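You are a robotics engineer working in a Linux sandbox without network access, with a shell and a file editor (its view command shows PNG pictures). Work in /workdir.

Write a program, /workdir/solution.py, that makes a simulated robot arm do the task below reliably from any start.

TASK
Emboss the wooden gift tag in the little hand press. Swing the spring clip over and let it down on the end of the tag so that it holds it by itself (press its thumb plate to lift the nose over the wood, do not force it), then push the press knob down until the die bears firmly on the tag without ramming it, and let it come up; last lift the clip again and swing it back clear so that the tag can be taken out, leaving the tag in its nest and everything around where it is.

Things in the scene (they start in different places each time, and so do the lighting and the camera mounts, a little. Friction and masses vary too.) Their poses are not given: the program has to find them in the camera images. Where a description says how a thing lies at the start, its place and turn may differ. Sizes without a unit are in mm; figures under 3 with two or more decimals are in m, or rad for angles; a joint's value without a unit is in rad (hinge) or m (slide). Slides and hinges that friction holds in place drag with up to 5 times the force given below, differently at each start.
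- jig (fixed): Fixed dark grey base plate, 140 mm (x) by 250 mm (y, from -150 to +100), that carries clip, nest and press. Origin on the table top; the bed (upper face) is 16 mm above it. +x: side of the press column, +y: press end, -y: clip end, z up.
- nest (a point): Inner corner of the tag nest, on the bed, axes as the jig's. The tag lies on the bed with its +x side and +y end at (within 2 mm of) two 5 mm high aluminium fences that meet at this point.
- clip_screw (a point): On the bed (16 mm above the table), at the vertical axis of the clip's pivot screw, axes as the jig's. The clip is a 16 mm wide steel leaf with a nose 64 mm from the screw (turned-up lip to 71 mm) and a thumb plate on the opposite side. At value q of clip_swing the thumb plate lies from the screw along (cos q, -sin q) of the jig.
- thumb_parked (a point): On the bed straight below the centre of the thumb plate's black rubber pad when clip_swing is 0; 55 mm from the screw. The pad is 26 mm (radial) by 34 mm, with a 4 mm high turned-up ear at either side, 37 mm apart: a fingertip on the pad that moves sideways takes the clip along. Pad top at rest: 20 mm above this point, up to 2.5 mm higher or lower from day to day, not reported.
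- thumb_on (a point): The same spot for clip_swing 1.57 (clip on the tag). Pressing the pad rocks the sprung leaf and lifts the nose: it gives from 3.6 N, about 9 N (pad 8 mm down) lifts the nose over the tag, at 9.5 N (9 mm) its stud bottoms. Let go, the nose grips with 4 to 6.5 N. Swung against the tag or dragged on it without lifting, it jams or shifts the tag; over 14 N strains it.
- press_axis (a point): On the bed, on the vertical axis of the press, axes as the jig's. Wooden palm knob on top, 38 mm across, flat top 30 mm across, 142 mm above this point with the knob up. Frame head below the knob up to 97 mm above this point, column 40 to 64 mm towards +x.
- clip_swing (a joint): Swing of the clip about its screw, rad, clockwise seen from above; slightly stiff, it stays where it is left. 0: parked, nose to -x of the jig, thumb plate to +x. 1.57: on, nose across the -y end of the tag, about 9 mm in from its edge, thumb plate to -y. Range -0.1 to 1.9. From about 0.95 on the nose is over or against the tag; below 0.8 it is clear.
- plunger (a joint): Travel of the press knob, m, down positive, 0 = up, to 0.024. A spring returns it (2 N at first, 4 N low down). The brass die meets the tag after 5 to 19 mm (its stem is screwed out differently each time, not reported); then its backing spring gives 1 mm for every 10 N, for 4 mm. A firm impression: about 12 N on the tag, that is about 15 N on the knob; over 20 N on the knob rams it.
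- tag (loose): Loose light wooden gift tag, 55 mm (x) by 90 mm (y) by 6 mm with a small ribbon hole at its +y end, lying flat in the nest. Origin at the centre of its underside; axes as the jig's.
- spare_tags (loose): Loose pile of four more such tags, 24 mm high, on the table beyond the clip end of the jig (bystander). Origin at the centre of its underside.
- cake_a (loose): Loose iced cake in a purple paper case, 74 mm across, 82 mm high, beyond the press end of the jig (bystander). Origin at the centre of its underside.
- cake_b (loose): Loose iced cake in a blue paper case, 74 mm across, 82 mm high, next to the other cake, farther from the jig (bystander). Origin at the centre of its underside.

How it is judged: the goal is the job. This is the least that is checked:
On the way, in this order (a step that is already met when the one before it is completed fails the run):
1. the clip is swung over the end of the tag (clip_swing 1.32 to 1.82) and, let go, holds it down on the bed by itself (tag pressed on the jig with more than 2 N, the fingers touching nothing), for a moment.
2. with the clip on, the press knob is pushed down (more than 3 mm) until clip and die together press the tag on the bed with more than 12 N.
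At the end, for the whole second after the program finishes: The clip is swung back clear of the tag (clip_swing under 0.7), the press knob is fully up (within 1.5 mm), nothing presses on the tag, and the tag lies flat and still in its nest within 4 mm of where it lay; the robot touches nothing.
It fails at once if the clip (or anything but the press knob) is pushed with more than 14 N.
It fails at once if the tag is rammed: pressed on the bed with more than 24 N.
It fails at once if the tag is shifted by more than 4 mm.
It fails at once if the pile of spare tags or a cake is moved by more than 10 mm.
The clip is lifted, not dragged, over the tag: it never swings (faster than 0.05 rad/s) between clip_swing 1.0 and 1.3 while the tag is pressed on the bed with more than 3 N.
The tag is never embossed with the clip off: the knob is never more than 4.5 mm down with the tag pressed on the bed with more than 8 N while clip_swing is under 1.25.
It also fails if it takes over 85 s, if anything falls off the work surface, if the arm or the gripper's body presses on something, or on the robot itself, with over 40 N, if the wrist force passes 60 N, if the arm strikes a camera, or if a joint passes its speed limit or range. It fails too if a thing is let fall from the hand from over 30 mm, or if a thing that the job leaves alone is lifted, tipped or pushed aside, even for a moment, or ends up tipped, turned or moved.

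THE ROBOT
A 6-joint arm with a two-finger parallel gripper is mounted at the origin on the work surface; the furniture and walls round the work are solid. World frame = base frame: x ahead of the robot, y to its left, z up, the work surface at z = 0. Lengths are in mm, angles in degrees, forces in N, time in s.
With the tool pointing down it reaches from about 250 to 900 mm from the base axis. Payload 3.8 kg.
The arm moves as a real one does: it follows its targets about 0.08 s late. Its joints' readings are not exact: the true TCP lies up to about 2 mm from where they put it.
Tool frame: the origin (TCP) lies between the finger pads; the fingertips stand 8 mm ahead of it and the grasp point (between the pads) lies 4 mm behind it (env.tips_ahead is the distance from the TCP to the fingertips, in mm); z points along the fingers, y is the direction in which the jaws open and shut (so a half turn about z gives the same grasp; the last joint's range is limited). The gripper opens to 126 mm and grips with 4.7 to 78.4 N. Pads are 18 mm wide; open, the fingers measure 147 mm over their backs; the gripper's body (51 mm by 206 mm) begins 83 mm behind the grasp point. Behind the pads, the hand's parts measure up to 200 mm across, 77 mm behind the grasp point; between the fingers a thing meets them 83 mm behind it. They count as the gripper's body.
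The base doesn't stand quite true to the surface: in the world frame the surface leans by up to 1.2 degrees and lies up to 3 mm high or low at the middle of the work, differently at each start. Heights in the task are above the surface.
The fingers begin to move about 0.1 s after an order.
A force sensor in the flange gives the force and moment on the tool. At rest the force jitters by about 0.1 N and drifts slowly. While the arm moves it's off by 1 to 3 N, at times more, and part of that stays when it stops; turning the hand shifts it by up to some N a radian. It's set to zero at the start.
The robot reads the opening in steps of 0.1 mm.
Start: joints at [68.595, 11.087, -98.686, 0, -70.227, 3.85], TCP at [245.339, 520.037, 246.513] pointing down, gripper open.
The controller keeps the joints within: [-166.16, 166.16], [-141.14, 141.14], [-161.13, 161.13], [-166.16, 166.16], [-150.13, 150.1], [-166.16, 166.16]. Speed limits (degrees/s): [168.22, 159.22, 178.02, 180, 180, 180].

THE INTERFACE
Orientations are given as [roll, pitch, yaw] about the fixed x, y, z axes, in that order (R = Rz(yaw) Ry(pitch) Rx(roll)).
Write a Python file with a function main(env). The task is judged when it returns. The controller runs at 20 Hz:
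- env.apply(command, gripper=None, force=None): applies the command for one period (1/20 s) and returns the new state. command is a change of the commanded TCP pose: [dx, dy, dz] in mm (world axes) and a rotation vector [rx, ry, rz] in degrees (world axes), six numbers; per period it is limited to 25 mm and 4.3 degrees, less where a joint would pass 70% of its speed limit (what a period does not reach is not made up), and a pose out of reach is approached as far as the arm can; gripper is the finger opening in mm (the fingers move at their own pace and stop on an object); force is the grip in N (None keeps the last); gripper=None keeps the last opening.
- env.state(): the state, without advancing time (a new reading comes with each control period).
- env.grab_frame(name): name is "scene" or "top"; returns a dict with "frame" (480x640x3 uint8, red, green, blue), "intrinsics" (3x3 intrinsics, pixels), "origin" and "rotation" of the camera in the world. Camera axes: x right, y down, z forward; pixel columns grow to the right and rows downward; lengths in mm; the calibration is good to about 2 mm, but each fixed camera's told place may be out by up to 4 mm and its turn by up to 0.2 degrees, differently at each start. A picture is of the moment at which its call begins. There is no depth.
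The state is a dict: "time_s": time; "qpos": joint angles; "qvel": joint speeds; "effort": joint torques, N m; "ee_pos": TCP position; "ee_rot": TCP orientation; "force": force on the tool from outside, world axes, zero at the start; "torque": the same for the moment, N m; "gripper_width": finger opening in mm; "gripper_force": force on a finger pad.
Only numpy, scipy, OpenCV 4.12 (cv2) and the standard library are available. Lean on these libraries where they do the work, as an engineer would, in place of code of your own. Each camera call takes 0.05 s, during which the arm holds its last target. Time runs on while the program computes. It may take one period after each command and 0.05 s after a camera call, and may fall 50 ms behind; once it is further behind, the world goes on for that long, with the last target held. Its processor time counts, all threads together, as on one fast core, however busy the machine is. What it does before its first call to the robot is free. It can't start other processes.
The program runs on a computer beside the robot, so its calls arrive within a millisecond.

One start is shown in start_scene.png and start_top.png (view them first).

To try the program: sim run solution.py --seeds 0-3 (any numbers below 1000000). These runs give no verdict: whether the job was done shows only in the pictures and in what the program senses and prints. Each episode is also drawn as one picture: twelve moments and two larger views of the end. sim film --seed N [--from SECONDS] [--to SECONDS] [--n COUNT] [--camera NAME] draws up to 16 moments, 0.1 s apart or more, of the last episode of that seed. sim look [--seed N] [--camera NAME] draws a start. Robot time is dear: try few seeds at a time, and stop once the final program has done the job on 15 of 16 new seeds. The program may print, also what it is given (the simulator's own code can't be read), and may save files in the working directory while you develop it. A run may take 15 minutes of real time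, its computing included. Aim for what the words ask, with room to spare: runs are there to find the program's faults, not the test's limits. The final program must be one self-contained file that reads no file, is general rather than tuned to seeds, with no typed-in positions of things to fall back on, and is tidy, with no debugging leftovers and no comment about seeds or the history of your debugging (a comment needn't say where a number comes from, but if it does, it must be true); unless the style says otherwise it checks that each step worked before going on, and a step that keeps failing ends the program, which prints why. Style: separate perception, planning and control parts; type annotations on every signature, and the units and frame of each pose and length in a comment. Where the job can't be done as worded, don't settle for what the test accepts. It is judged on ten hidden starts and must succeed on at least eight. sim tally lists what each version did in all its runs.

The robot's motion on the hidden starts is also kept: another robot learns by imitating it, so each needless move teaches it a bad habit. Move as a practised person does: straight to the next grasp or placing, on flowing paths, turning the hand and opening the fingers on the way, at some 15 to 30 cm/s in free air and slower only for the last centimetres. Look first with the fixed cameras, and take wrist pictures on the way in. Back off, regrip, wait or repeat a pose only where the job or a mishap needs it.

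View /workdir/start_scene.png

View /workdir/start_top.png

```bash
cd /workdir; ls -la; sim --help; python3 -V; nproc
```

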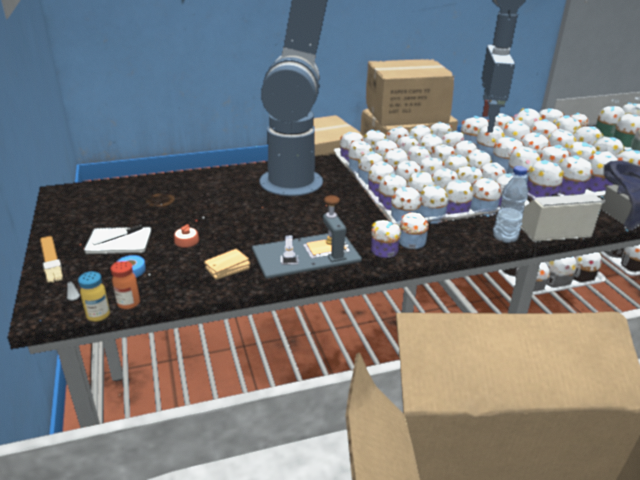

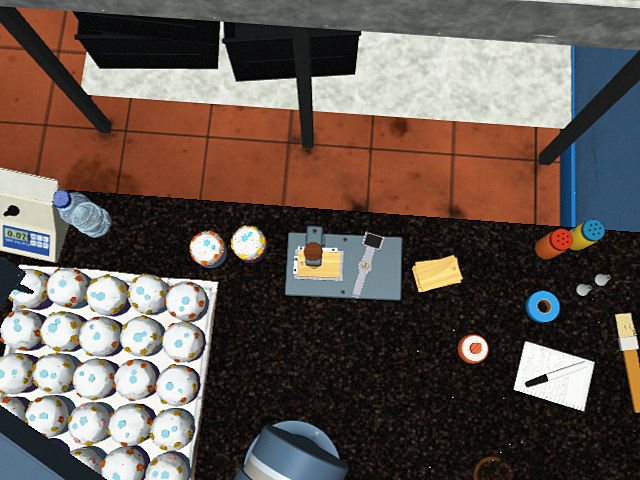

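```text
total 972
drwxr-xr-x  3 agent agent   4096 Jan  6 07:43 .
drwxr-xr-x 23 root  root    4096 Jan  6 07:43 ..
drwxr-xr-x  2 agent agent   4096 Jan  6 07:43 pics
-rw-r--r--  1 agent agent 421698 Jan  1  1970 start_scene.png
-rw-r--r--  1 agent agent 559151 Jan  1  1970 start_top.png
usage: sim [-h] {run,look,film,tally} ...

positional arguments:
  {run,look,film,tally}

options:
  -h, --help            show this help message and exit
Python 3.13.15
4
```

```bash
cd /workdir; sim run --help; sim look --help; sim film --help; sim tally; ls pics; python3 -c "import cv2,scipy,numpy;print(cv2.__version__,scipy.__version__,numpy.__version__)"; sim look --seed 1; ls pics
```

```text
usage: sim run [-h] [--seeds SEEDS] [--film] program

positional arguments:
  program

options:
  -h, --help     show this help message and exit
  --seeds SEEDS
  --film
usage: sim look [-h] [--seed SEED] [--camera CAMERA]

options:
  -h, --help       show this help message and exit
  --seed SEED
  --camera CAMERA
usage: sim film [-h] [--seed SEED] [--from START] [--to STOP] [--n N]
                [--camera CAMERA]

options:
  -h, --help       show this help message and exit
  --seed SEED
  --from START
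  --to STOP
  --n N
  --camera CAMERA
no runs yet
4.12.0 1.16.1 2.3.5
picture: /workdir/pics/look_1.png
look_1.png
```

View /workdir/pics/look_1.png

```bash
cd /workdir; mkdir -p data; cat > grab.py <<'E'
import numpy as np, pickle, time
def main(env):
    d={'state':env.state()}
    for n in ('top','scene'):
        d[n]=[env.grab_frame(n) for _ in range(3)]
    print(d['state']); 
    for n in ('top','scene'): print({k:v for k,v in d[n][0].items() if k!='frame'})
    print([a for a in dir(env) if not a.startswith('_')], env.tips_ahead)
    pickle.dump(d,open('data/g_%d.pkl'%int(time.time()*1000),'wb'))
E
sim run grab.py --seeds 0-1; ls data pics
```

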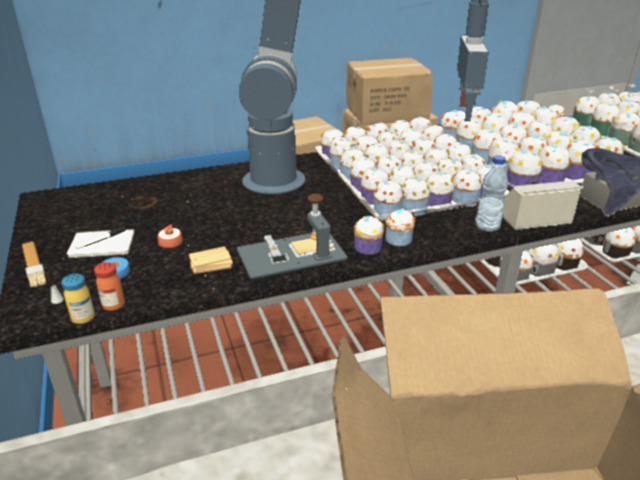

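```text
seed 0: ran (1.6 s)
  peaks (forces smoothed over 0.04 s; joint_speed as a share of its limit): {'wrist_N': 0.08, 'joint_speed': 0.0}
  printed:
    {'time_s': 0.0, 'qpos': array([ 6.85941297e+01,  1.11276012e+01, -9.87404811e+01,  4.57284644e-03,
           -7.02272150e+01,  3.84890581e+00]), 'qvel': array([ 0.07968884, -0.04069606,  0.42269212, -0.05217976, -0.03822408,
           -0.01706574]), 'effort': array([-9.07497990e-02, -3.46383030e+01,  3.43183117e+01, -8.89972209e-01,
           -3.67668564e-02,  1.63894257e-03]), 'ee_pos': array([245.12432289, 519.5486137 , 245.6413413 ]), 'ee_rot': array([1.79997894e+02, 9.53711077e-02, 6.47436716e+01]), 'force': array([0., 0., 0.]), 'torque': array([-3.07194935e-05, -4.32233088e-04,  2.61462290e-04]), 'gripper_force': 0.0, 'gripper_width': 126.108}
    {'intrinsics': array([[630.53124789,   0.        , 320.85029643],
           [  0.        , 630.53124789, 245.35845073],
           [  0.        ,   0.        ,   1.        ]]), 'origin': array([ 220.10194523,  -28.02722043, 1339.39018297]), 'rotation': array([-169.24947463,    0.4896439 ,  -89.77067548])}
    {'intrinsics': array([[575.79847099,   0.        , 317.41928164],
           [  0.        , 575.79847099, 243.56939933],
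           [  0.        ,   0.        ,   1.        ]]), 'origin': array([1614.42128532, -451.56381704,  787.27306228]), 'rotation': array([-120.54056238,    0.57767858,   70.47138472])}
    ['Unreachable', 'apply', 'grab_frame', 'state', 'tips_ahead'] 8.0
seed 1: ran (1.6 s)
  peaks (forces smoothed over 0.04 s; joint_speed as a share of its limit): {'wrist_N': 0.08, 'joint_speed': 0.0}
  printed:
    {'time_s': 0.0, 'qpos': array([ 6.85953147e+01,  1.11274130e+01, -9.87370244e+01,  4.10893800e-03,
           -7.02273778e+01,  3.85058801e+00]), 'qvel': array([-0.03424072,  0.055885  ,  0.55342704,  0.00966309,  0.12324237,
            0.11884813]), 'effort': array([-5.90805760e-01, -5.04405007e+01,  3.43193071e+01, -9.24445534e-01,
            1.91840349e-02,  3.87295280e-03]), 'ee_pos': array([245.12710856, 519.5811067 , 245.67286436]), 'ee_rot': array([1.79997690e+02, 9.18674460e-02, 6.47433318e+01]), 'force': array([0., 0., 0.]), 'torque': array([0.00500983, 0.00333969, 0.00188776]), 'gripper_force': 0.0, 'gripper_width': 126.108}
    {'intrinsics': array([[630.53124789,   0.        , 320.85029643],
           [  0.        , 630.53124789, 245.35845073],
           [  0.        ,   0.        ,   1.        ]]), 'origin': array([ 244.00307895,  -23.10134589, 1337.16550692]), 'rotation': array([-171.58820807,   -0.36568895,  -91.09132388])}
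    {'intrinsics': array([[575.79847099,   0.        , 317.41928164],
           [  0.        , 575.79847099, 243.56939933],
           [  0.        ,   0.        ,   1.        ]]), 'origin': array([1642.44943045, -424.10912046,  774.95375079]), 'rotation': array([-120.94272377,    0.31852276,   70.60139453])}
    ['Unreachable', 'apply', 'grab_frame', 'state', 'tips_ahead'] 8.0
2 run
data:
g_1799221516755.pkl
g_1799221517705.pkl

pics:
look_1.png
```

```bash
cd /workdir; sim run grab.py --seeds 2-7 | grep -c ran; cat > zoom.py <<'E'
import pickle,glob,cv2,numpy as np
from scipy.spatial.transform import Rotation as Rot
fs=sorted(glob.glob('data/g_*.pkl'))
def rect(c,z,x0=280,x1=560,y0=-260,y1=160,s=2):
    R=Rot.from_euler('xyz',c['rotation'],degrees=True).as_matrix()
    X,Y=np.meshgrid(np.arange(x1,x0,-1/s),np.arange(y1,y0,-1/s),indexing='ij')
    P=np.stack([X,Y,np.full_like(X,z)],-1)-c['origin']
    p=P@R@c['intrinsics'].T
    return cv2.remap(c['frame'],(p[...,0]/p[...,2]).astype('f4'),(p[...,1]/p[...,2]).astype('f4'),cv2.INTER_CUBIC)
ims=[rect(pickle.load(open(f,'rb'))['top'][0],16,330,630,-280,200,1.6) for f in fs]
cv2.imwrite('pics/z.png',np.vstack([np.hstack(ims[i:i+2]) for i in range(0,8,2)])[...,::-1])
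d=pickle.load(open(fs[0],'rb'))
a=cv2.resize(d['top'][0]['frame'][205:325,270:430],None,fx=7,fy=7,interpolation=cv2.INTER_CUBIC)
b=cv2.resize(d['scene'][0]['frame'][180:300,225:385],None,fx=7,fy=7,interpolation=cv2.INTER_CUBIC)
cv2.imwrite('pics/z2.png',np.vstack([a,b])[...,::-1])
print(np.std(d['top'][0]['frame'].astype(float)-d['top'][1]['frame']))
E
python3 zoom.py
```

View /workdir/pics/z.png

View /workdir/pics/z2.png

```text
6
3.6028720601474933
```

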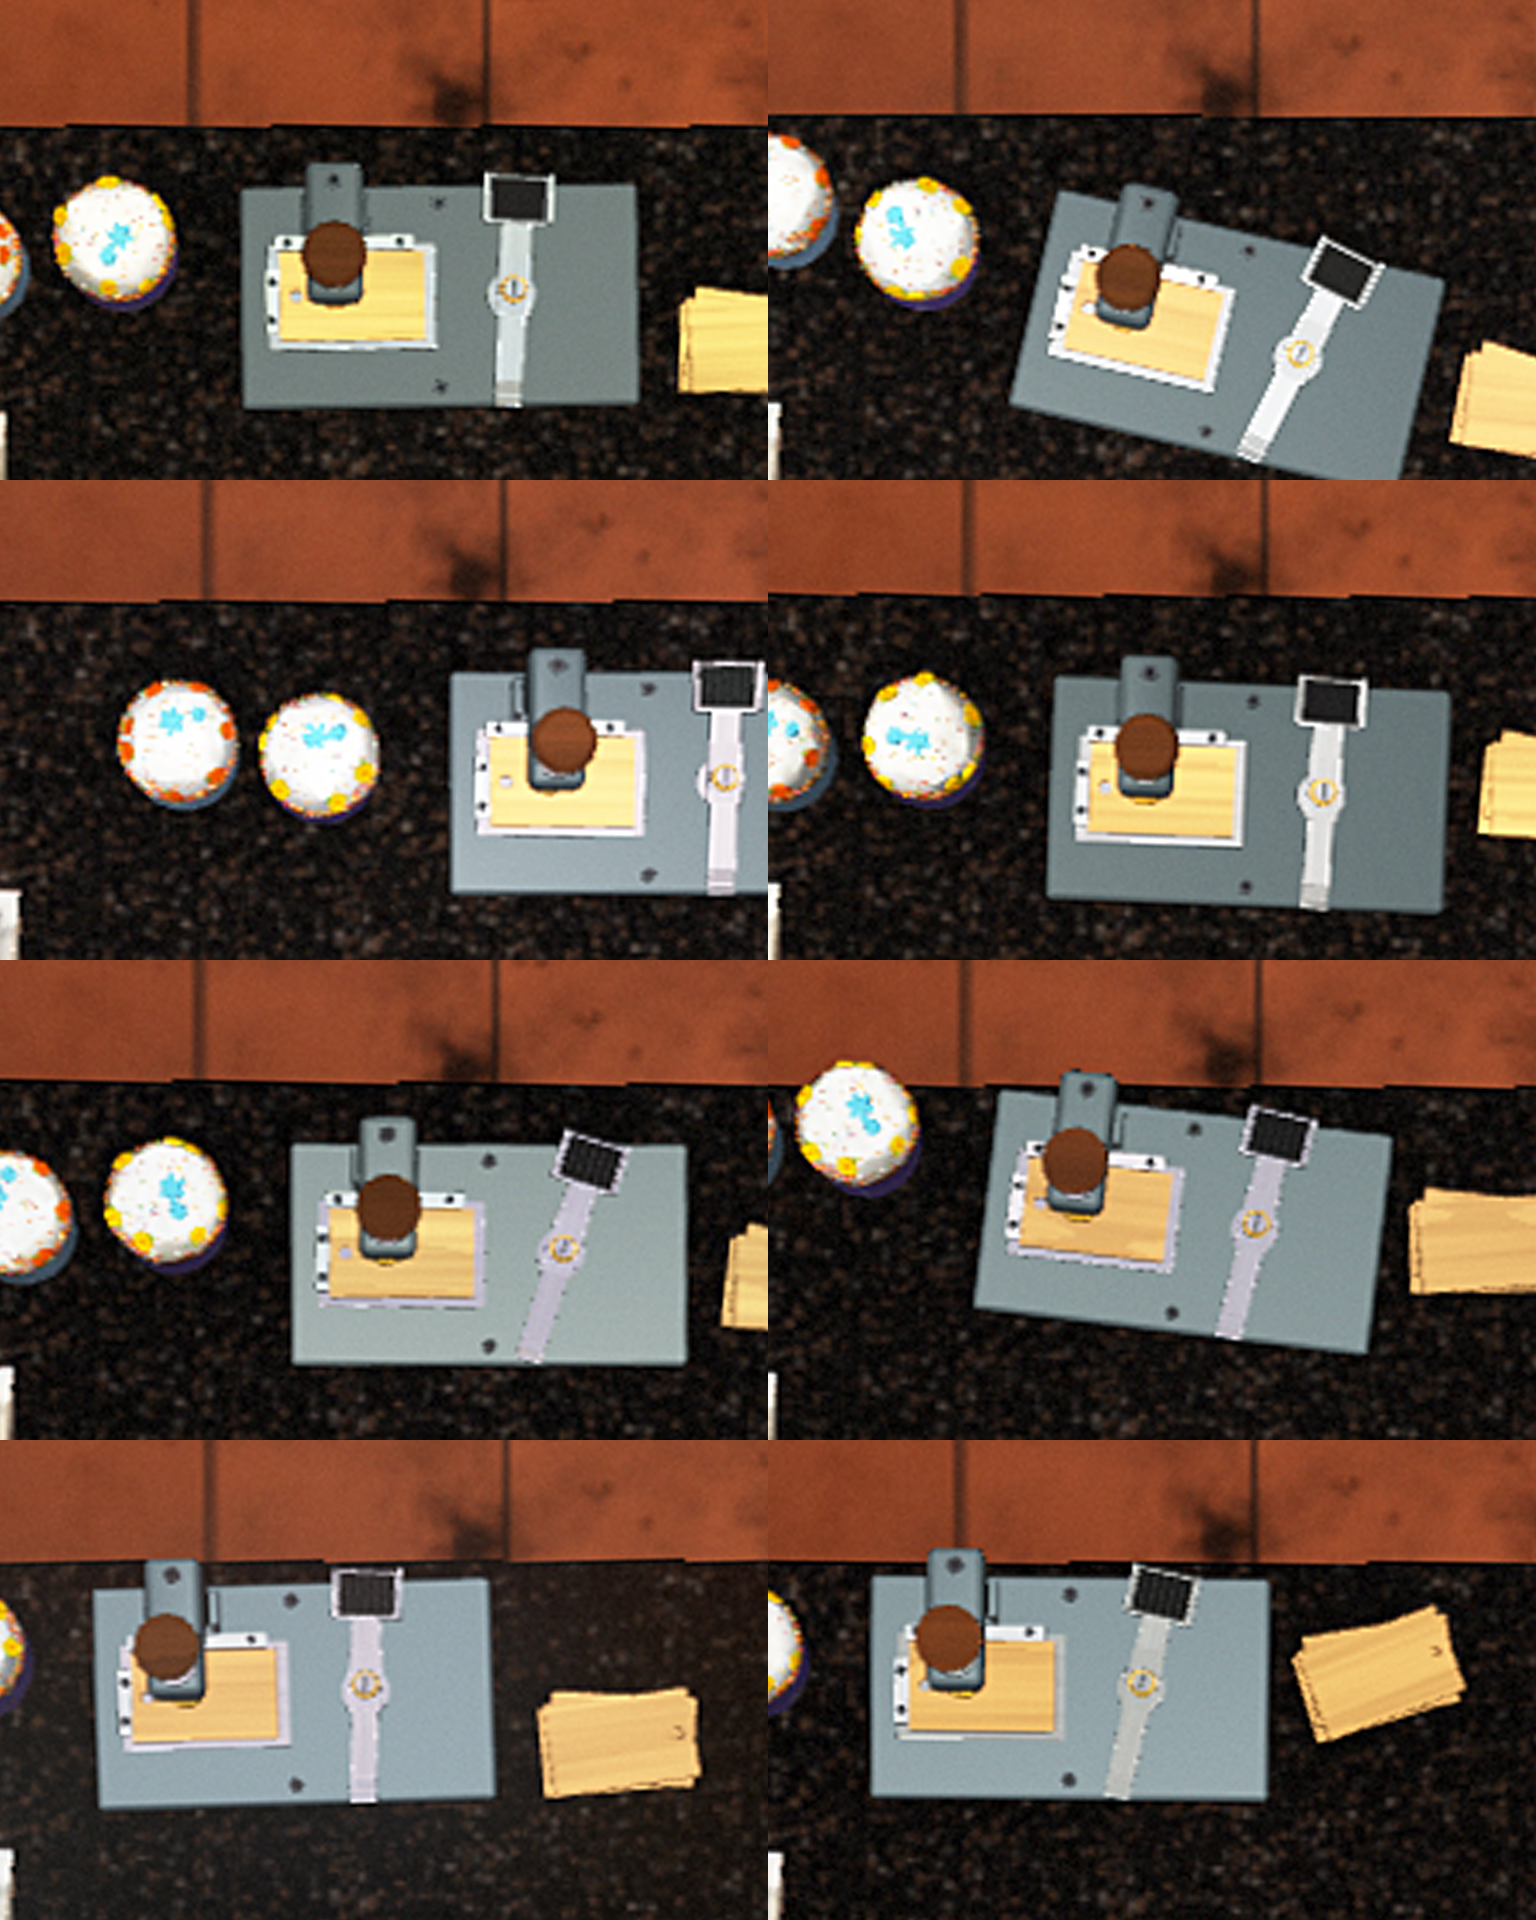

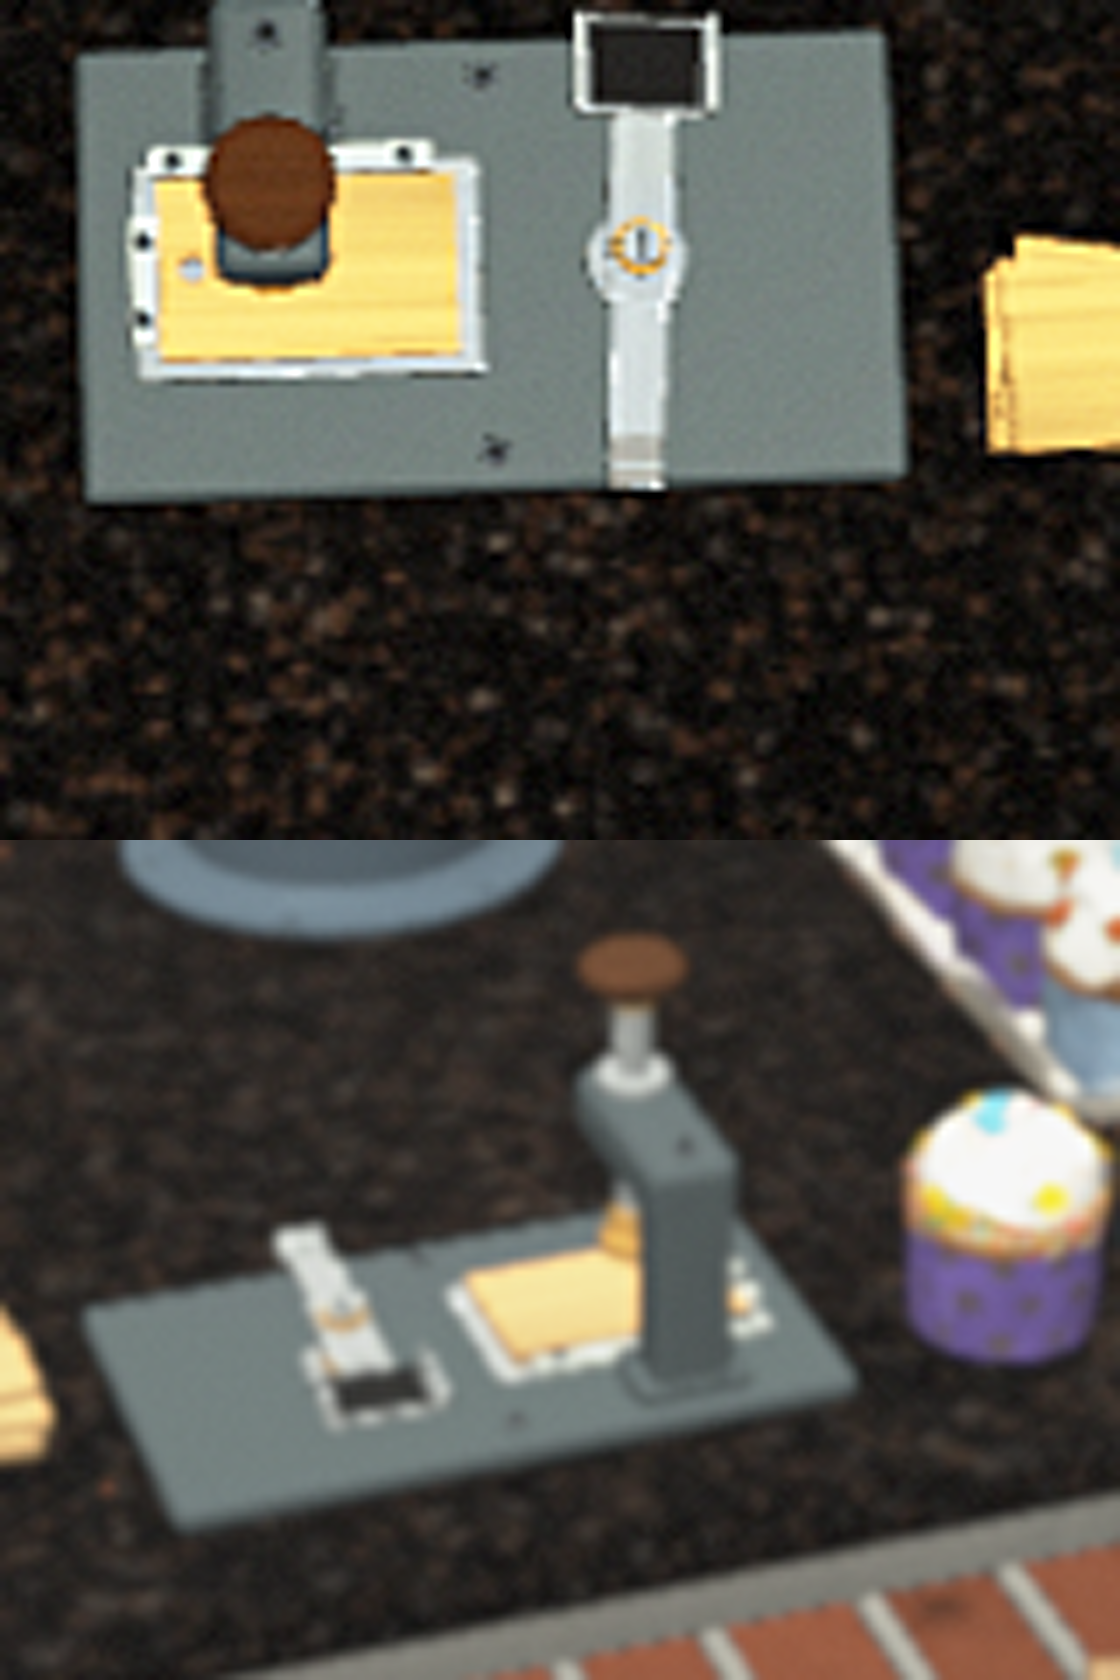

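```bash
cd /workdir; cat > p0.py <<'E'
import pickle,glob,cv2,numpy as np
from scipy.spatial.transform import Rotation as Rot
from scipy import ndimage as ndi
from scipy.optimize import least_squares
class Cam:
    def __init__(s,cs):
        c=cs[0]; s.K=c['intrinsics']; s.o=c['origin']; s.R=Rot.from_euler('xyz',c['rotation'],degrees=True).as_matrix()
        s.im=np.mean([x['frame'] for x in cs],0).astype('f4')
    def proj(s,P):
        p=(P-s.o)@s.R@s.K.T; return p[...,:2]/p[...,2:]
    def samp(s,P):
        u=s.proj(P).astype('f4'); return cv2.remap(s.im,u[...,0],u[...,1],cv2.INTER_CUBIC)
    def ray(s,u): 
        d=s.R@np.linalg.solve(s.K,[u[0],u[1],1]); return d/np.linalg.norm(d)
def W(pose,P):
    return P@Rot.from_euler('z',pose[2]).as_matrix().T+[pose[0],pose[1],0]
def grid(x0,x1,y0,y1,z,st):
    X,Y=np.meshgrid(np.arange(x1,x0,-st),np.arange(y1,y0,-st),indexing='ij'); return np.stack([X,Y,np.full_like(X,z)],-1)
def coarse(c):
    G=grid(200,800,-450,450,16,2.); im=c.samp(G)
    m=(cv2.GaussianBlur(im,(0,0),1)[...,2]>70).astype('u1')
    m=ndi.binary_fill_holes(m).astype('u1')
    n,l=cv2.connectedComponents(m)
    for i in range(1,n):
        p=G[l==i][:,:2].astype('f4')
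        if 30000<len(p)*4<42000:
            (x,y),(w,h),a=cv2.minAreaRect(p); a=np.radians(a if w<h else a+90); a=(a+np.pi/2)%np.pi-np.pi/2
            return np.array([x-25*np.sin(a),y+25*np.cos(a),a])
def edges(c,pose,sides):
    out=[]
    for (a,b,n) in sides:
        P=np.linspace(a,b,30); t=np.arange(-8,8.01,.25)
        Q=P[:,None]+t[None,:,None]*np.array(n); v=c.samp(W(pose,Q)).mean(-1)
        g=-ndi.gaussian_filter1d(v,3,axis=1,order=1); k=g.argmax(1)
        out.append((c.proj(W(pose,P+t[k][:,None]*np.array(n))),a,n))
    return out
S=[((-70,-140,16),(-70,90,16),(-1,0,0)),((70,-140,16),(70,90,16),(1,0,0)),((-60,100,16),(60,100,16),(0,1,0)),((-60,-150,16),(60,-150,16),(0,-1,0))]
if __name__=='__main__':
  ims=[];ims2=[]
  for f in sorted(glob.glob('data/g_*.pkl')):
    d=pickle.load(open(f,'rb')); T=Cam(d['top']); C=Cam(d['scene'])
    pose=coarse(T)
    for it in range(2):
        E=edges(T,pose,S)
        def res(p):
            r=[]
            for u,a,n in E:
                D=np.array([T.ray(x) for x in u]); P=T.o+D*((16-T.o[2])/D[:,2])[:,None]
                L=(P-[p[0],p[1],0])@Rot.from_euler('z',p[2]).as_matrix(); r.append((L-a)@n)
            return np.concatenate(r)
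        s=least_squares(res,pose,loss='cauchy',f_scale=.5); pose=s.x
    print(pose.round(3),np.median(s.fun.reshape(4,-1),1).round(2))
    ims.append(T.samp(W(pose,grid(-80,80,-160,110,30,.35)))); ims2.append(C.samp(W(pose,grid(-100,100,-170,120,16,.4))))
  cv2.imwrite('pics/z.png',np.vstack([np.hstack(ims[i:i+2]) for i in range(0,8,2)]).clip(0,255)[...,::-1])
  cv2.imwrite('pics/z2.png',np.vstack([np.hstack(ims2[i:i+2]) for i in range(0,8,2)]).clip(0,255)[...,::-1])
E
python3 p0.py
```

View /workdir/pics/z.png

View /workdir/pics/z2.png

```text
[ 4.45855e+02 -5.05320e+01  1.10000e-02] [-0.21 -2.16 -0.47 -2.36]
[ 4.22449e+02 -6.28400e+01 -2.30000e-01] [-0.25 -1.38 -0.24 -1.5 ]
[ 4.42235e+02 -1.80559e+02 -1.80000e-02] [-0.22 -0.89 -0.5  -2.24]
[ 4.35188e+02 -7.56860e+01 -3.60000e-02] [-0.16 -1.62 -0.21 -2.17]
[ 4.47258e+02 -7.86840e+01 -1.00000e-03] [-0.36 -2.52 -3.6  -0.24]
[ 4.70348e+02 -3.55270e+01 -1.21000e-01] [-0.43 -2.22 -0.18 -2.42]
[ 4.81012e+02  4.16560e+01 -1.80000e-02] [ 3.7   0.22 -0.86 -2.  ]
[ 4.76427e+02  3.64160e+01 -1.30000e-02] [-0.03 -2.05 -0.4  -1.45]
[ WARN:0@2.651] global loadsave.cpp:1063 imwrite_ Unsupported depth image for selected encoder is fallbacked to CV_8U.
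```

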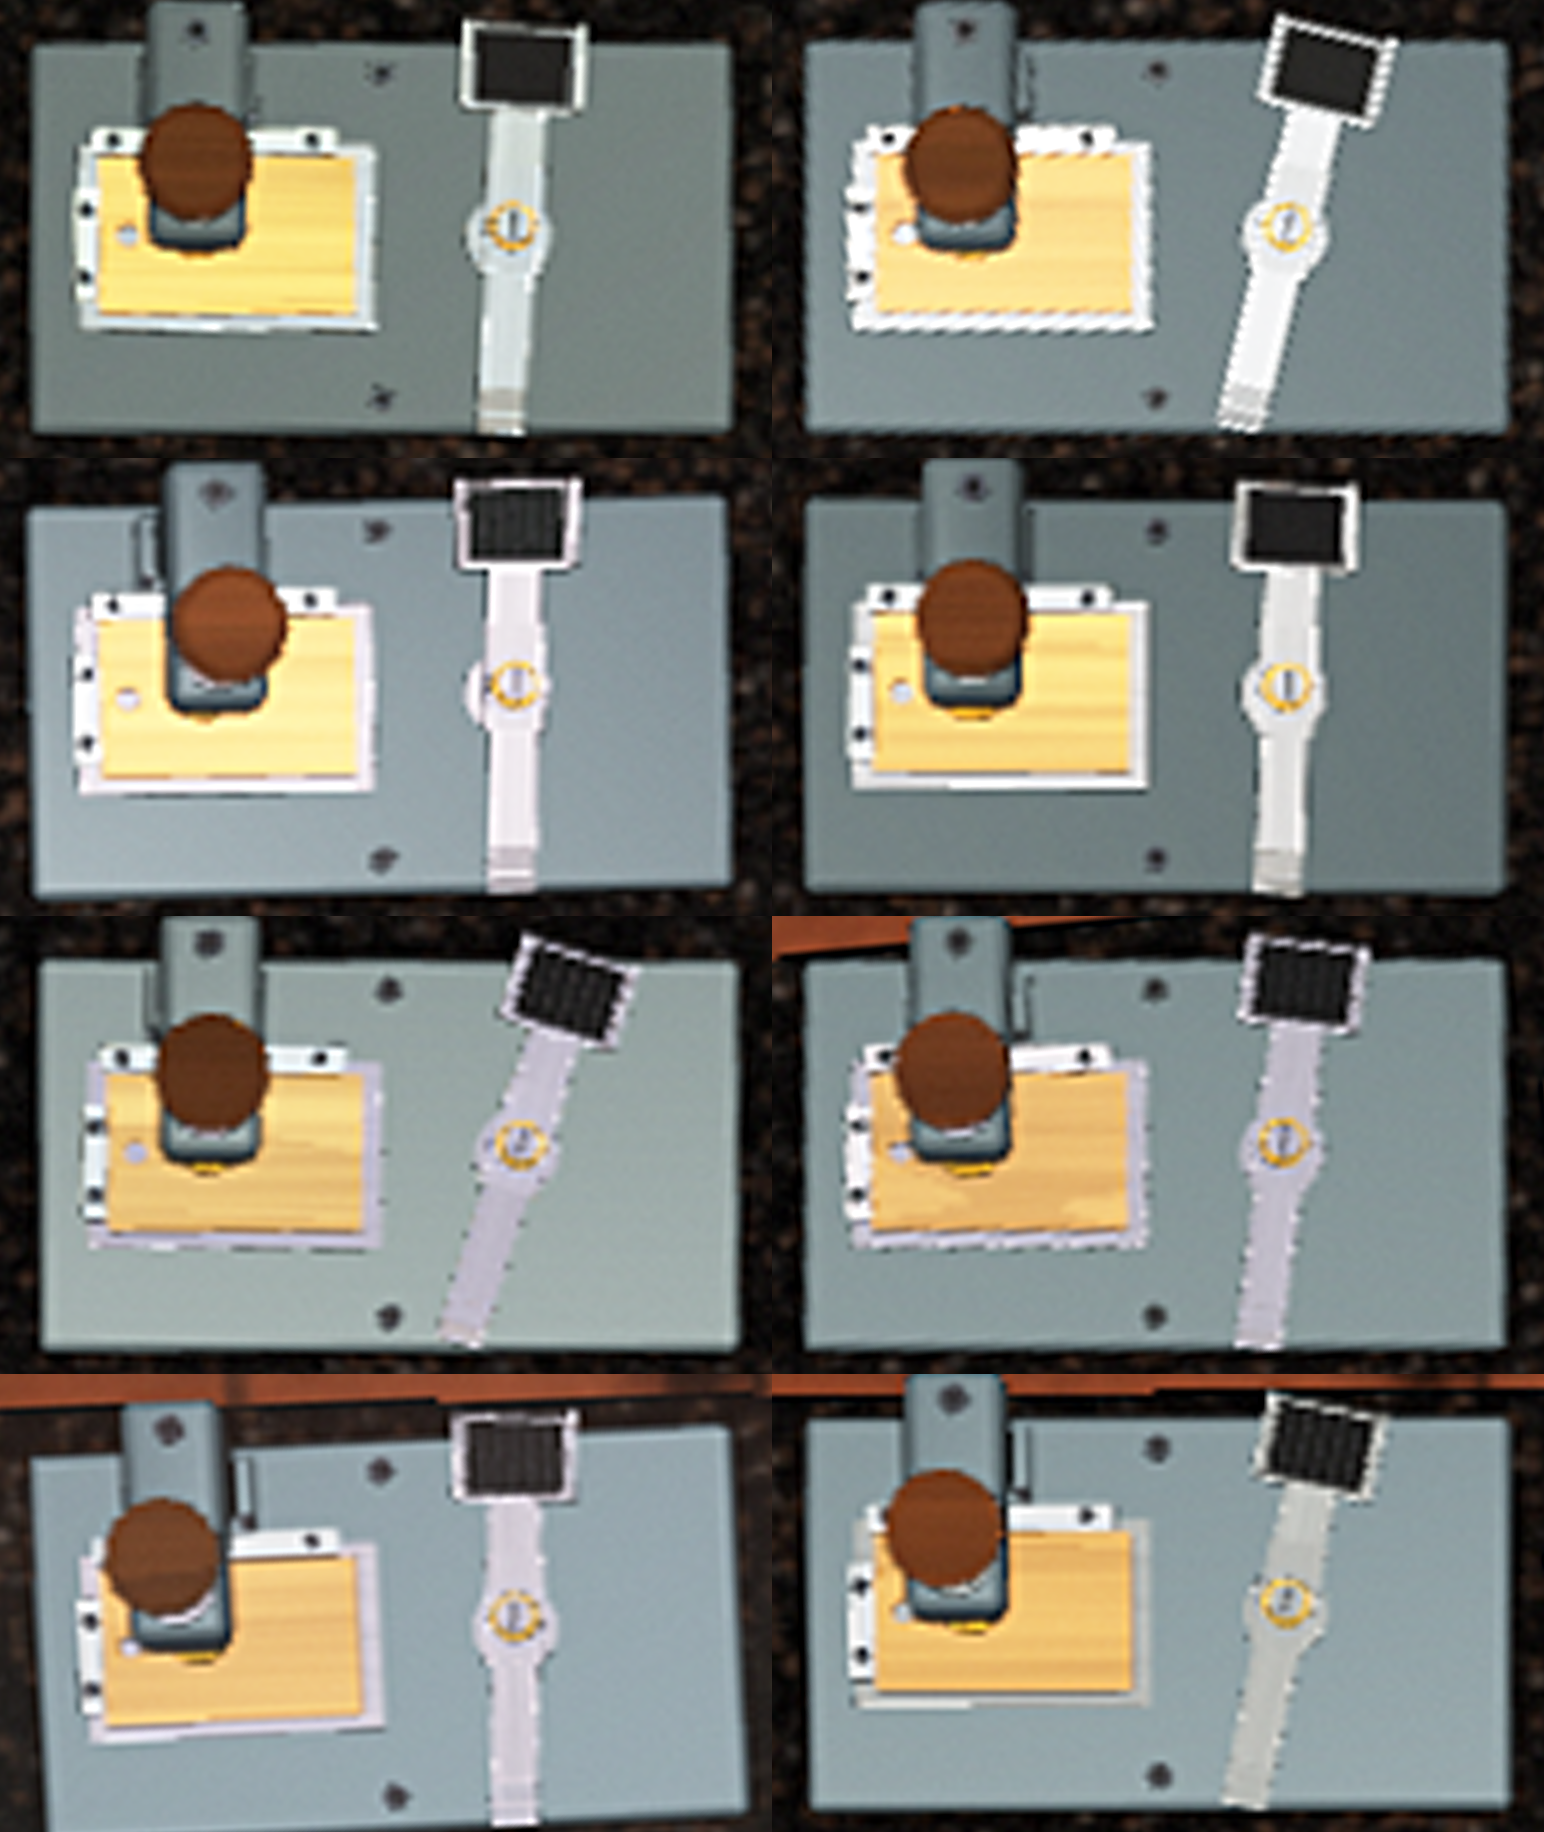

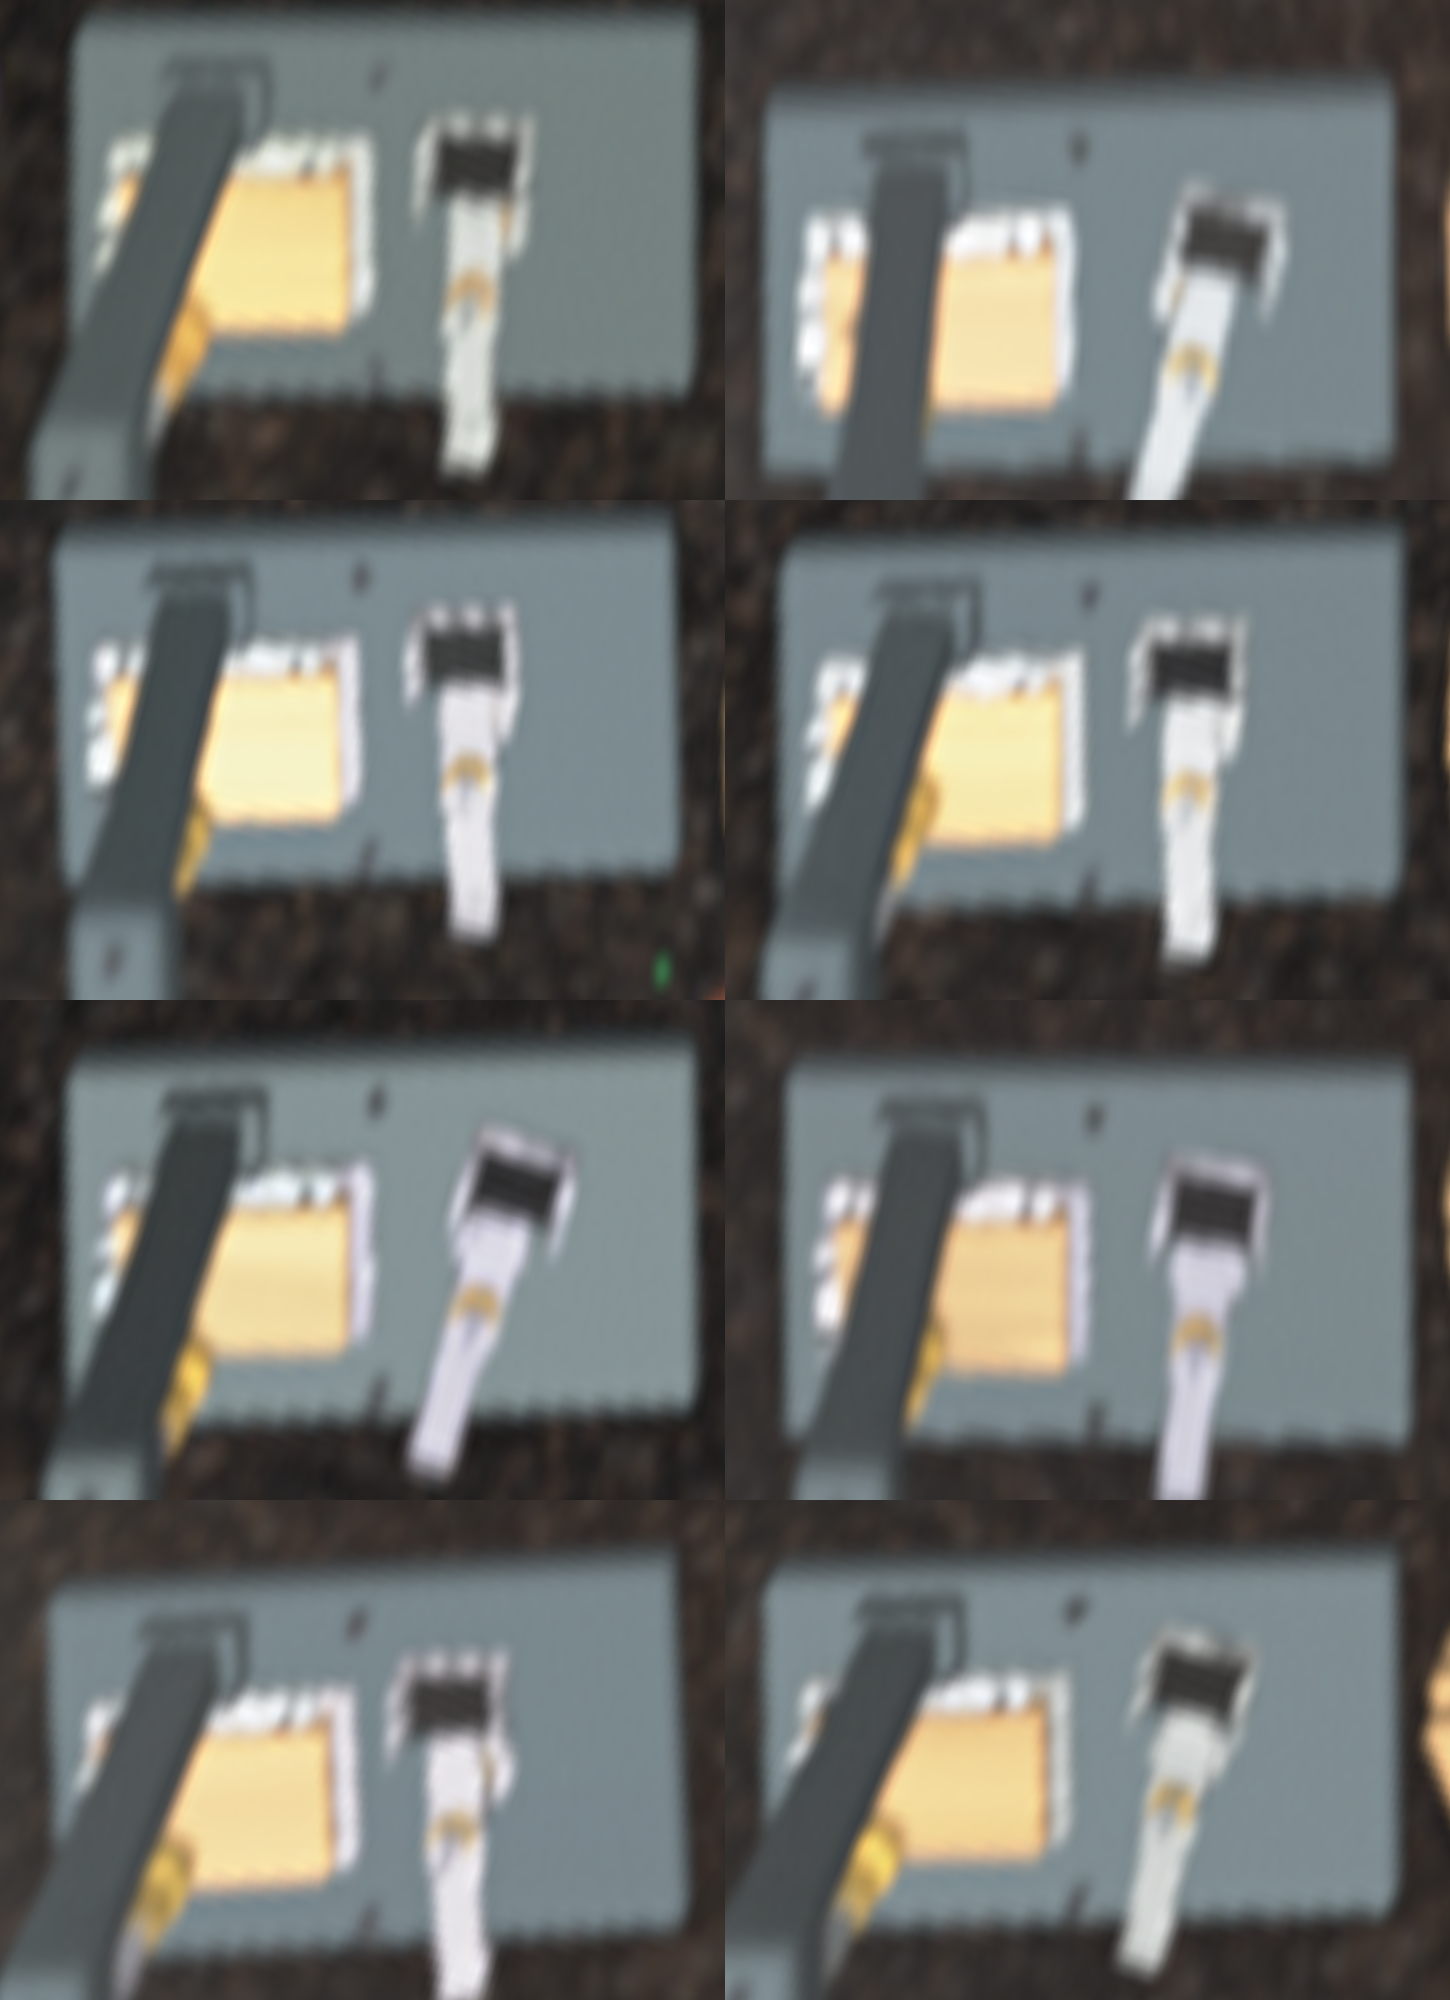

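```bash
cd /workdir; cat > part_head.py <<'E'
"""Emboss a gift tag: swing the clip on, push the press knob, swing the clip off.

Lengths are in mm, forces in N, times in s and angles in rad unless a comment says otherwise.
Frames: "world" is the robot's base frame; "jig" has its origin on the table under the jig,
+x towards the press column, +y towards the press end, z up.
"""
from __future__ import annotations

from dataclasses import dataclass
from typing import Any, Callable

import cv2
import numpy as np
from scipy import ndimage
from scipy.optimize import least_squares
from scipy.spatial.transform import Rotation

Array = np.ndarray

# The jig; mm, jig frame.
PLATE_X = (-70.0, 70.0)
PLATE_Y = (-150.0, 100.0)
BED_Z = 16.0
PAD_Z = BED_Z + 20.0
KNOB_Z = BED_Z + 142.0
PAD_RADIUS = 55.0  # from the screw to the centre of the thumb pad
KNOB_RADIUS = 19.0


class StepFailed(Exception):
    """A step did not work; the message says why."""


def rot_z(angle: float) -> Array:
    """Rotation matrix for a turn (rad) about the vertical."""
    return Rotation.from_euler("z", angle).as_matrix()


E
cat > part_perc.py <<'E'
# ---------------------------------------------------------------- perception

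@dataclass
class View:
    """One picture with its camera."""

    image: Array  # float RGB
    intrinsics: Array  # pixels
    origin: Array  # mm, world
    rotation: Array  # camera axes in the world

    @staticmethod
    def grab(env: Any, name: str) -> View:
        shot = env.grab_frame(name)
        return View(shot["frame"].astype(np.float32), np.asarray(shot["intrinsics"]), np.asarray(shot["origin"]),
                    Rotation.from_euler("xyz", shot["rotation"], degrees=True).as_matrix())

    def sample(self, points: Array) -> Array:
        """Colours seen at a 2-D array of points (mm, world)."""
        rays = (points - self.origin) @ (self.rotation @ self.intrinsics.T)
        pixels = (rays[..., :2] / rays[..., 2:]).astype(np.float32)
        return cv2.remap(self.image, pixels, None, cv2.INTER_LINEAR)


@dataclass
class Plate:
    """Pose of the jig frame."""

    origin: Array  # mm, world
    yaw: float  # rad, about world z

    def to_world(self, points: Array) -> Array:
        """Points in mm, from the jig frame to the world."""
        return points @ rot_z(self.yaw).T + self.origin


@dataclass
class Jig:
    """What the job needs to know of the jig."""

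    yaw: float  # rad, about world z
    screw: Array  # mm, world: the clip's axis at the height of the pad top
    knob: Array  # mm, world: centre of the knob's top
    swing: float  # rad, clip_swing as found


def level_grid(xs: tuple[float, float], ys: tuple[float, float], z: float, step: float) -> Array:
    """Horizontal grid of points (mm, in the frame of the limits given); rows run along x."""
    x, y = np.meshgrid(np.arange(xs[0], xs[1] + step / 2, step), np.arange(ys[0], ys[1] + step / 2, step),
                       indexing="ij")
    return np.stack([x, y, np.full_like(x, z)], axis=-1)


def in_box(points: Array, xs: tuple[float, float], ys: tuple[float, float], margin: float = 0.0) -> Array:
    """Which points lie in a rectangle grown by a margin (all mm, one frame)."""
    x, y = points[..., 0], points[..., 1]
    return (x > xs[0] - margin) & (x < xs[1] + margin) & (y > ys[0] - margin) & (y < ys[1] + margin)


def contrast_kernel(inside: Array, outside: Array) -> Array:
    """Filter that gives the mean over one mask less the mean over another."""
    return (inside / inside.sum() - outside / outside.sum()).astype(np.float32)


def warmth(colours: Array) -> Array:
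    """Red less blue: high on wood and brass, near zero on the greys."""
    return colours[..., 0] - colours[..., 2]


def search_plate(top: View) -> Plate:
    """Rough jig pose: the grey rectangle on the dark table, with the wooden tag towards its +y end."""
    step = 5.0  # mm
    area = level_grid((100.0, 900.0), (-600.0, 600.0), BED_Z, step)  # mm, world: the arm's reach
    colours = top.sample(area)
    light = np.clip((colours[..., 2] - 40.0) / 40.0, 0.0, 1.0)
    window = level_grid((-165.0, 165.0), (-165.0, 165.0), 0.0, step)  # mm, about the plate's centre
    middle = np.array([0.0, np.mean(PLATE_Y), 0.0])  # mm, jig
    best, best_score = None, 0.6
    for yaw in np.radians(np.arange(-90.0, 90.0, 4.0)):
        local = window @ rot_z(yaw) + middle
        inside = in_box(local, PLATE_X, PLATE_Y)
        response = cv2.filter2D(light, -1, contrast_kernel(inside, in_box(local, PLATE_X, PLATE_Y, 15.0) & ~inside))
        _, score, _, (column, row) = cv2.minMaxLoc(response)
        if score > best_score:
            best, best_score = (area[row, column] * [1, 1, 0], yaw), score
    if best is None:
        raise StepFailed("the jig's base plate is not in the top picture")
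    centre, yaw = best
    press_end = level_grid(PLATE_X, (0.0, PLATE_Y[1]), BED_Z, step)  # mm, jig
    ways = [Plate(centre - rot_z(turn) @ middle, turn) for turn in (yaw, yaw - np.copysign(np.pi, yaw))]
    return max(ways, key=lambda plate: warmth(top.sample(plate.to_world(press_end))).mean())


def fit_plate(top: View, rough: Plate) -> Plate:
    """Jig pose fitted to the four edges of the plate."""
    offsets = np.arange(-12.0, 12.1, 0.25)  # mm, outwards across an edge
    corners = np.array([[PLATE_X[i], PLATE_Y[j], BED_Z] for i, j in ((0, 0), (1, 0), (1, 1), (0, 1))])  # mm, jig
    nominal, normals, found = [], [], []
    for start, end in zip(corners, np.roll(corners, -1, axis=0)):
        normal = np.cross(end - start, [0, 0, 1]) / np.linalg.norm(end - start)
        along = np.linspace(start, end, 44)[4:-4]
        blue = top.sample(rough.to_world(along[:, None] + offsets[:, None] * normal))[..., 2]
        fall = ndimage.gaussian_filter1d(np.minimum(blue, np.median(blue[:, 0])), 4, axis=1, order=1)
        found.append(rough.to_world(along + offsets[fall.argmin(axis=1), None] * normal))
        nominal.append(along)
        normals.append(np.tile(normal, (len(along), 1)))
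    nominal, normals, found = map(np.concatenate, (nominal, normals, found))

    def misfit(p: Array) -> Array:
        """Edge errors (mm) for p = x, y (mm, world), yaw (rad) and an inset (mm) for the bevel."""
        return (((found - [p[0], p[1], 0.0]) @ rot_z(p[2]) - nominal) * normals).sum(axis=1) + p[3]

    fit = least_squares(misfit, [*rough.origin[:2], rough.yaw, 0.0], loss="soft_l1", f_scale=0.5)
    if np.median(np.abs(fit.fun)) > 1.5:
        raise StepFailed("the edges seen do not fit the jig's base plate")
    return Plate(np.array([fit.x[0], fit.x[1], 0.0]), float(fit.x[2]))


def find_round(score: Array, grid: Array, inner: float, outer: float, least: float, what: str) -> Array:
    """The point of a 1 mm grid about which a ring (radii in mm; inner 0 for a disc) stands out most."""
    reach = outer + 4.0
    radius = np.linalg.norm(level_grid((-reach, reach), (-reach, reach), 0.0, 1.0), axis=-1)
    inside = (radius >= inner) & (radius <= outer)
    response = cv2.filter2D(score, -1, contrast_kernel(inside, (radius <= reach) & ~inside))
    _, peak, _, (column, row) = cv2.minMaxLoc(response)
    if peak < least:
        raise StepFailed(f"the {what} is not to be seen")
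    labels, _ = ndimage.label(response > 0.8 * peak)
    weights = (response - 0.8 * peak) * (labels == labels[row, column])
    return np.average(grid.reshape(-1, 3), axis=0, weights=weights.ravel())


def brownness(colours: Array) -> Array:
    """1 on the knob's dark wood, 0 on the light tag and on the greys."""
    red, green = colours[..., 0], colours[..., 1]
    return np.clip(((red - green) / (red + 30.0) - 0.15) / 0.15, 0.0, 1.0)


def find_knob(top: View, plate: Plate) -> Array:
    """Centre of the knob (mm, world) as the top camera sees it."""
    grid = plate.to_world(level_grid((-45.0, 45.0), (-20.0, PLATE_Y[1]), KNOB_WAIST_Z, 1.0))
    return find_round(brownness(top.sample(grid)), grid, 0.0, KNOB_RADIUS, 0.4, "press knob")


def find_screw(top: View, plate: Plate) -> Array:
    """Centre of the brass washer on the clip's screw (mm, world) as the top camera sees it."""
    grid = plate.to_world(level_grid((-45.0, 45.0), (PLATE_Y[0], -30.0), WASHER_Z, 1.0))
    return find_round(warmth(top.sample(grid)), grid, 5.0, 9.0, 15.0, "clip's screw")


def find_swing(view: View, screw: Array, yaw: float) -> float:
    """clip_swing (rad), from the black pad between its bright ears; screw in mm, world, yaw of the jig in rad."""
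    swings = np.arange(-0.3, 2.1, 0.01)
    patch = level_grid((PAD_RADIUS - 9.0, PAD_RADIUS + 9.0), (-21.0, 21.0), 0.0, 1.5).reshape(-1, 3)  # mm, clip
    turns = Rotation.from_euler("z", (yaw - swings)[:, None]).as_matrix()
    grey = view.sample(patch @ turns.transpose(0, 2, 1) + [screw[0], screw[1], PAD_Z]).mean(axis=-1)
    left, right = patch[:, 1] > 17.0, patch[:, 1] < -17.0
    ears = np.sqrt(grey[:, left].mean(axis=1) * grey[:, right].mean(axis=1))
    contrast = ears - grey[:, np.abs(patch[:, 1]) < 16.0].mean(axis=1)
    if contrast.max() < 30.0:
        raise StepFailed("the clip's thumb pad is not to be seen")
    return float(swings[contrast.argmax()])


def knob_correction(top: View, scene: View, knob: Array) -> Array:
    """Shift (mm, world) that best reconciles the knob (mm, world) of the top picture with the scene picture."""
    sight = (knob - scene.origin) / np.linalg.norm(knob - scene.origin)
    across = np.cross(sight, [0, 0, 1])
    across /= np.linalg.norm(across)
    grid = knob + level_grid((-40.0, 40.0), (-45.0, 45.0), 0.0, 1.0) @ np.array([np.cross(across, sight), across, sight])
    brown = ndimage.gaussian_filter(brownness(scene.sample(grid)), 1.5)
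    labels, _ = ndimage.label(brown > 0.5)
    sizes = np.bincount(labels.ravel(), minlength=2)[1:]  # mm^2
    if not 250 < sizes.max() < 1300:
        return np.zeros(3)
    seen = grid[labels == sizes.argmax() + 1].mean(axis=0)

    def misfit(shift: Array) -> Array:
        """Distances from both lines of sight and from the nominal height, each over its usual error (mm)."""
        off = [np.cross(knob + shift - point, point - view.origin) / np.linalg.norm(point - view.origin) / error
               for view, point, error in ((top, knob, 3.0), (scene, seen, 3.5))]
        return np.concatenate([*off, shift[2:] / 2.5])

    print(sizes.max(), (seen-knob)@np.array([np.cross(across, sight), across]).T) #DBG
    return least_squares(misfit, np.zeros(3)).x


def find_jig(top: View, scene: View) -> Jig:
    """Locate screw, thumb pad and knob in the top picture and correct their place with the scene picture."""
    plate = fit_plate(top, search_plate(top))
    screw, knob = find_screw(top, plate), find_knob(top, plate)
    swing = find_swing(top, screw, plate.yaw)
    shift = knob_correction(top, scene, knob)
    print(plate.origin.round(1), round(plate.yaw,3), ((screw-plate.origin)@rot_z(plate.yaw)).round(1), ((knob-plate.origin)@rot_z(plate.yaw)).round(1), round(swing,2), shift.round(1)) #DBG
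    return Jig(plate.yaw, np.array([*screw[:2], PAD_Z]) + shift, np.array([*knob[:2], KNOB_Z]) + shift, swing)


E
sed -i 's/^KNOB_RADIUS = 19.0/KNOB_RADIUS = 19.0\nKNOB_WAIST_Z = KNOB_Z - 6.0  # where the knob is widest\nWASHER_Z = BED_Z + 22.0  # top of the brass washer on the clip'"'"'s screw/' part_head.py
cat part_head.py part_perc.py > perc.py; cat > tp.py <<'E'
import pickle,glob,time
from perc import *
class E:
    def __init__(s,d): s.d=d
    def grab_frame(s,n): return s.d[n][0]
for f in sorted(glob.glob('data/g_*.pkl')):
    e=E(pickle.load(open(f,'rb'))); t=time.process_time()
    j=find_jig(View.grab(e,'top'),View.grab(e,'scene')); print('   t',round(time.process_time()-t,2))
E
OMP_NUM_THREADS=1 python3 tp.py
```

```text
488 [-3.43237705 -3.55942623]
[444.9 -49.4   0. ] 0.011 [  0.7 -69.9  38. ] [  3.4  39.4 152. ] 0.07 [ 0.3 -1.7 -1. ]
   t 0.16
[422.2 -62.2   0. ] -0.231 [  0.  -70.6  38. ] [  1.6  38.5 152. ] 0.24 [0. 0. 0.]
   t 0.14
514 [-4.39688716  1.72178988]
[ 441.1 -179.9    0. ] -0.001 [ -0.6 -69.8  38. ] [ -1.7  38.7 152. ] 0.03 [ 1.4  0.4 -1.3]
   t 0.14
555 [0.67567568 1.34954955]
[434.5 -74.8   0. ] -0.037 [ -0.3 -70.7  38. ] [  0.8  37.  152. ] 0.05 [0.  0.6 0.2]
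   t 0.14
451 [ 3.0864745  -3.46341463]
[446.3 -80.3   0. ] 0.0 [ -0.3 -70.   38. ] [  1.1  37.  152. ] 0.31 [-1.3 -1.2  1. ]
   t 0.13
433 [ 5.56812933 -4.77829099]
[469.4 -34.3   0. ] -0.119 [  0.7 -69.8  38. ] [  3.2  40.5 152. ] 0.13 [-2.2 -1.5  1.8]
   t 0.13
[471.4  41.9   0. ] 0.028 [  0.1 -70.2  38. ] [  2.6  40.3 152. ] 0.05 [0. 0. 0.]
   t 0.14
379 [4.78100264 1.55936675]
[475.4  37.    0. ] -0.011 [ -0.6 -70.4  38. ] [ -0.3  38.2 152. ] 0.22 [-0.9  1.   1.4]
   t 0.14
```

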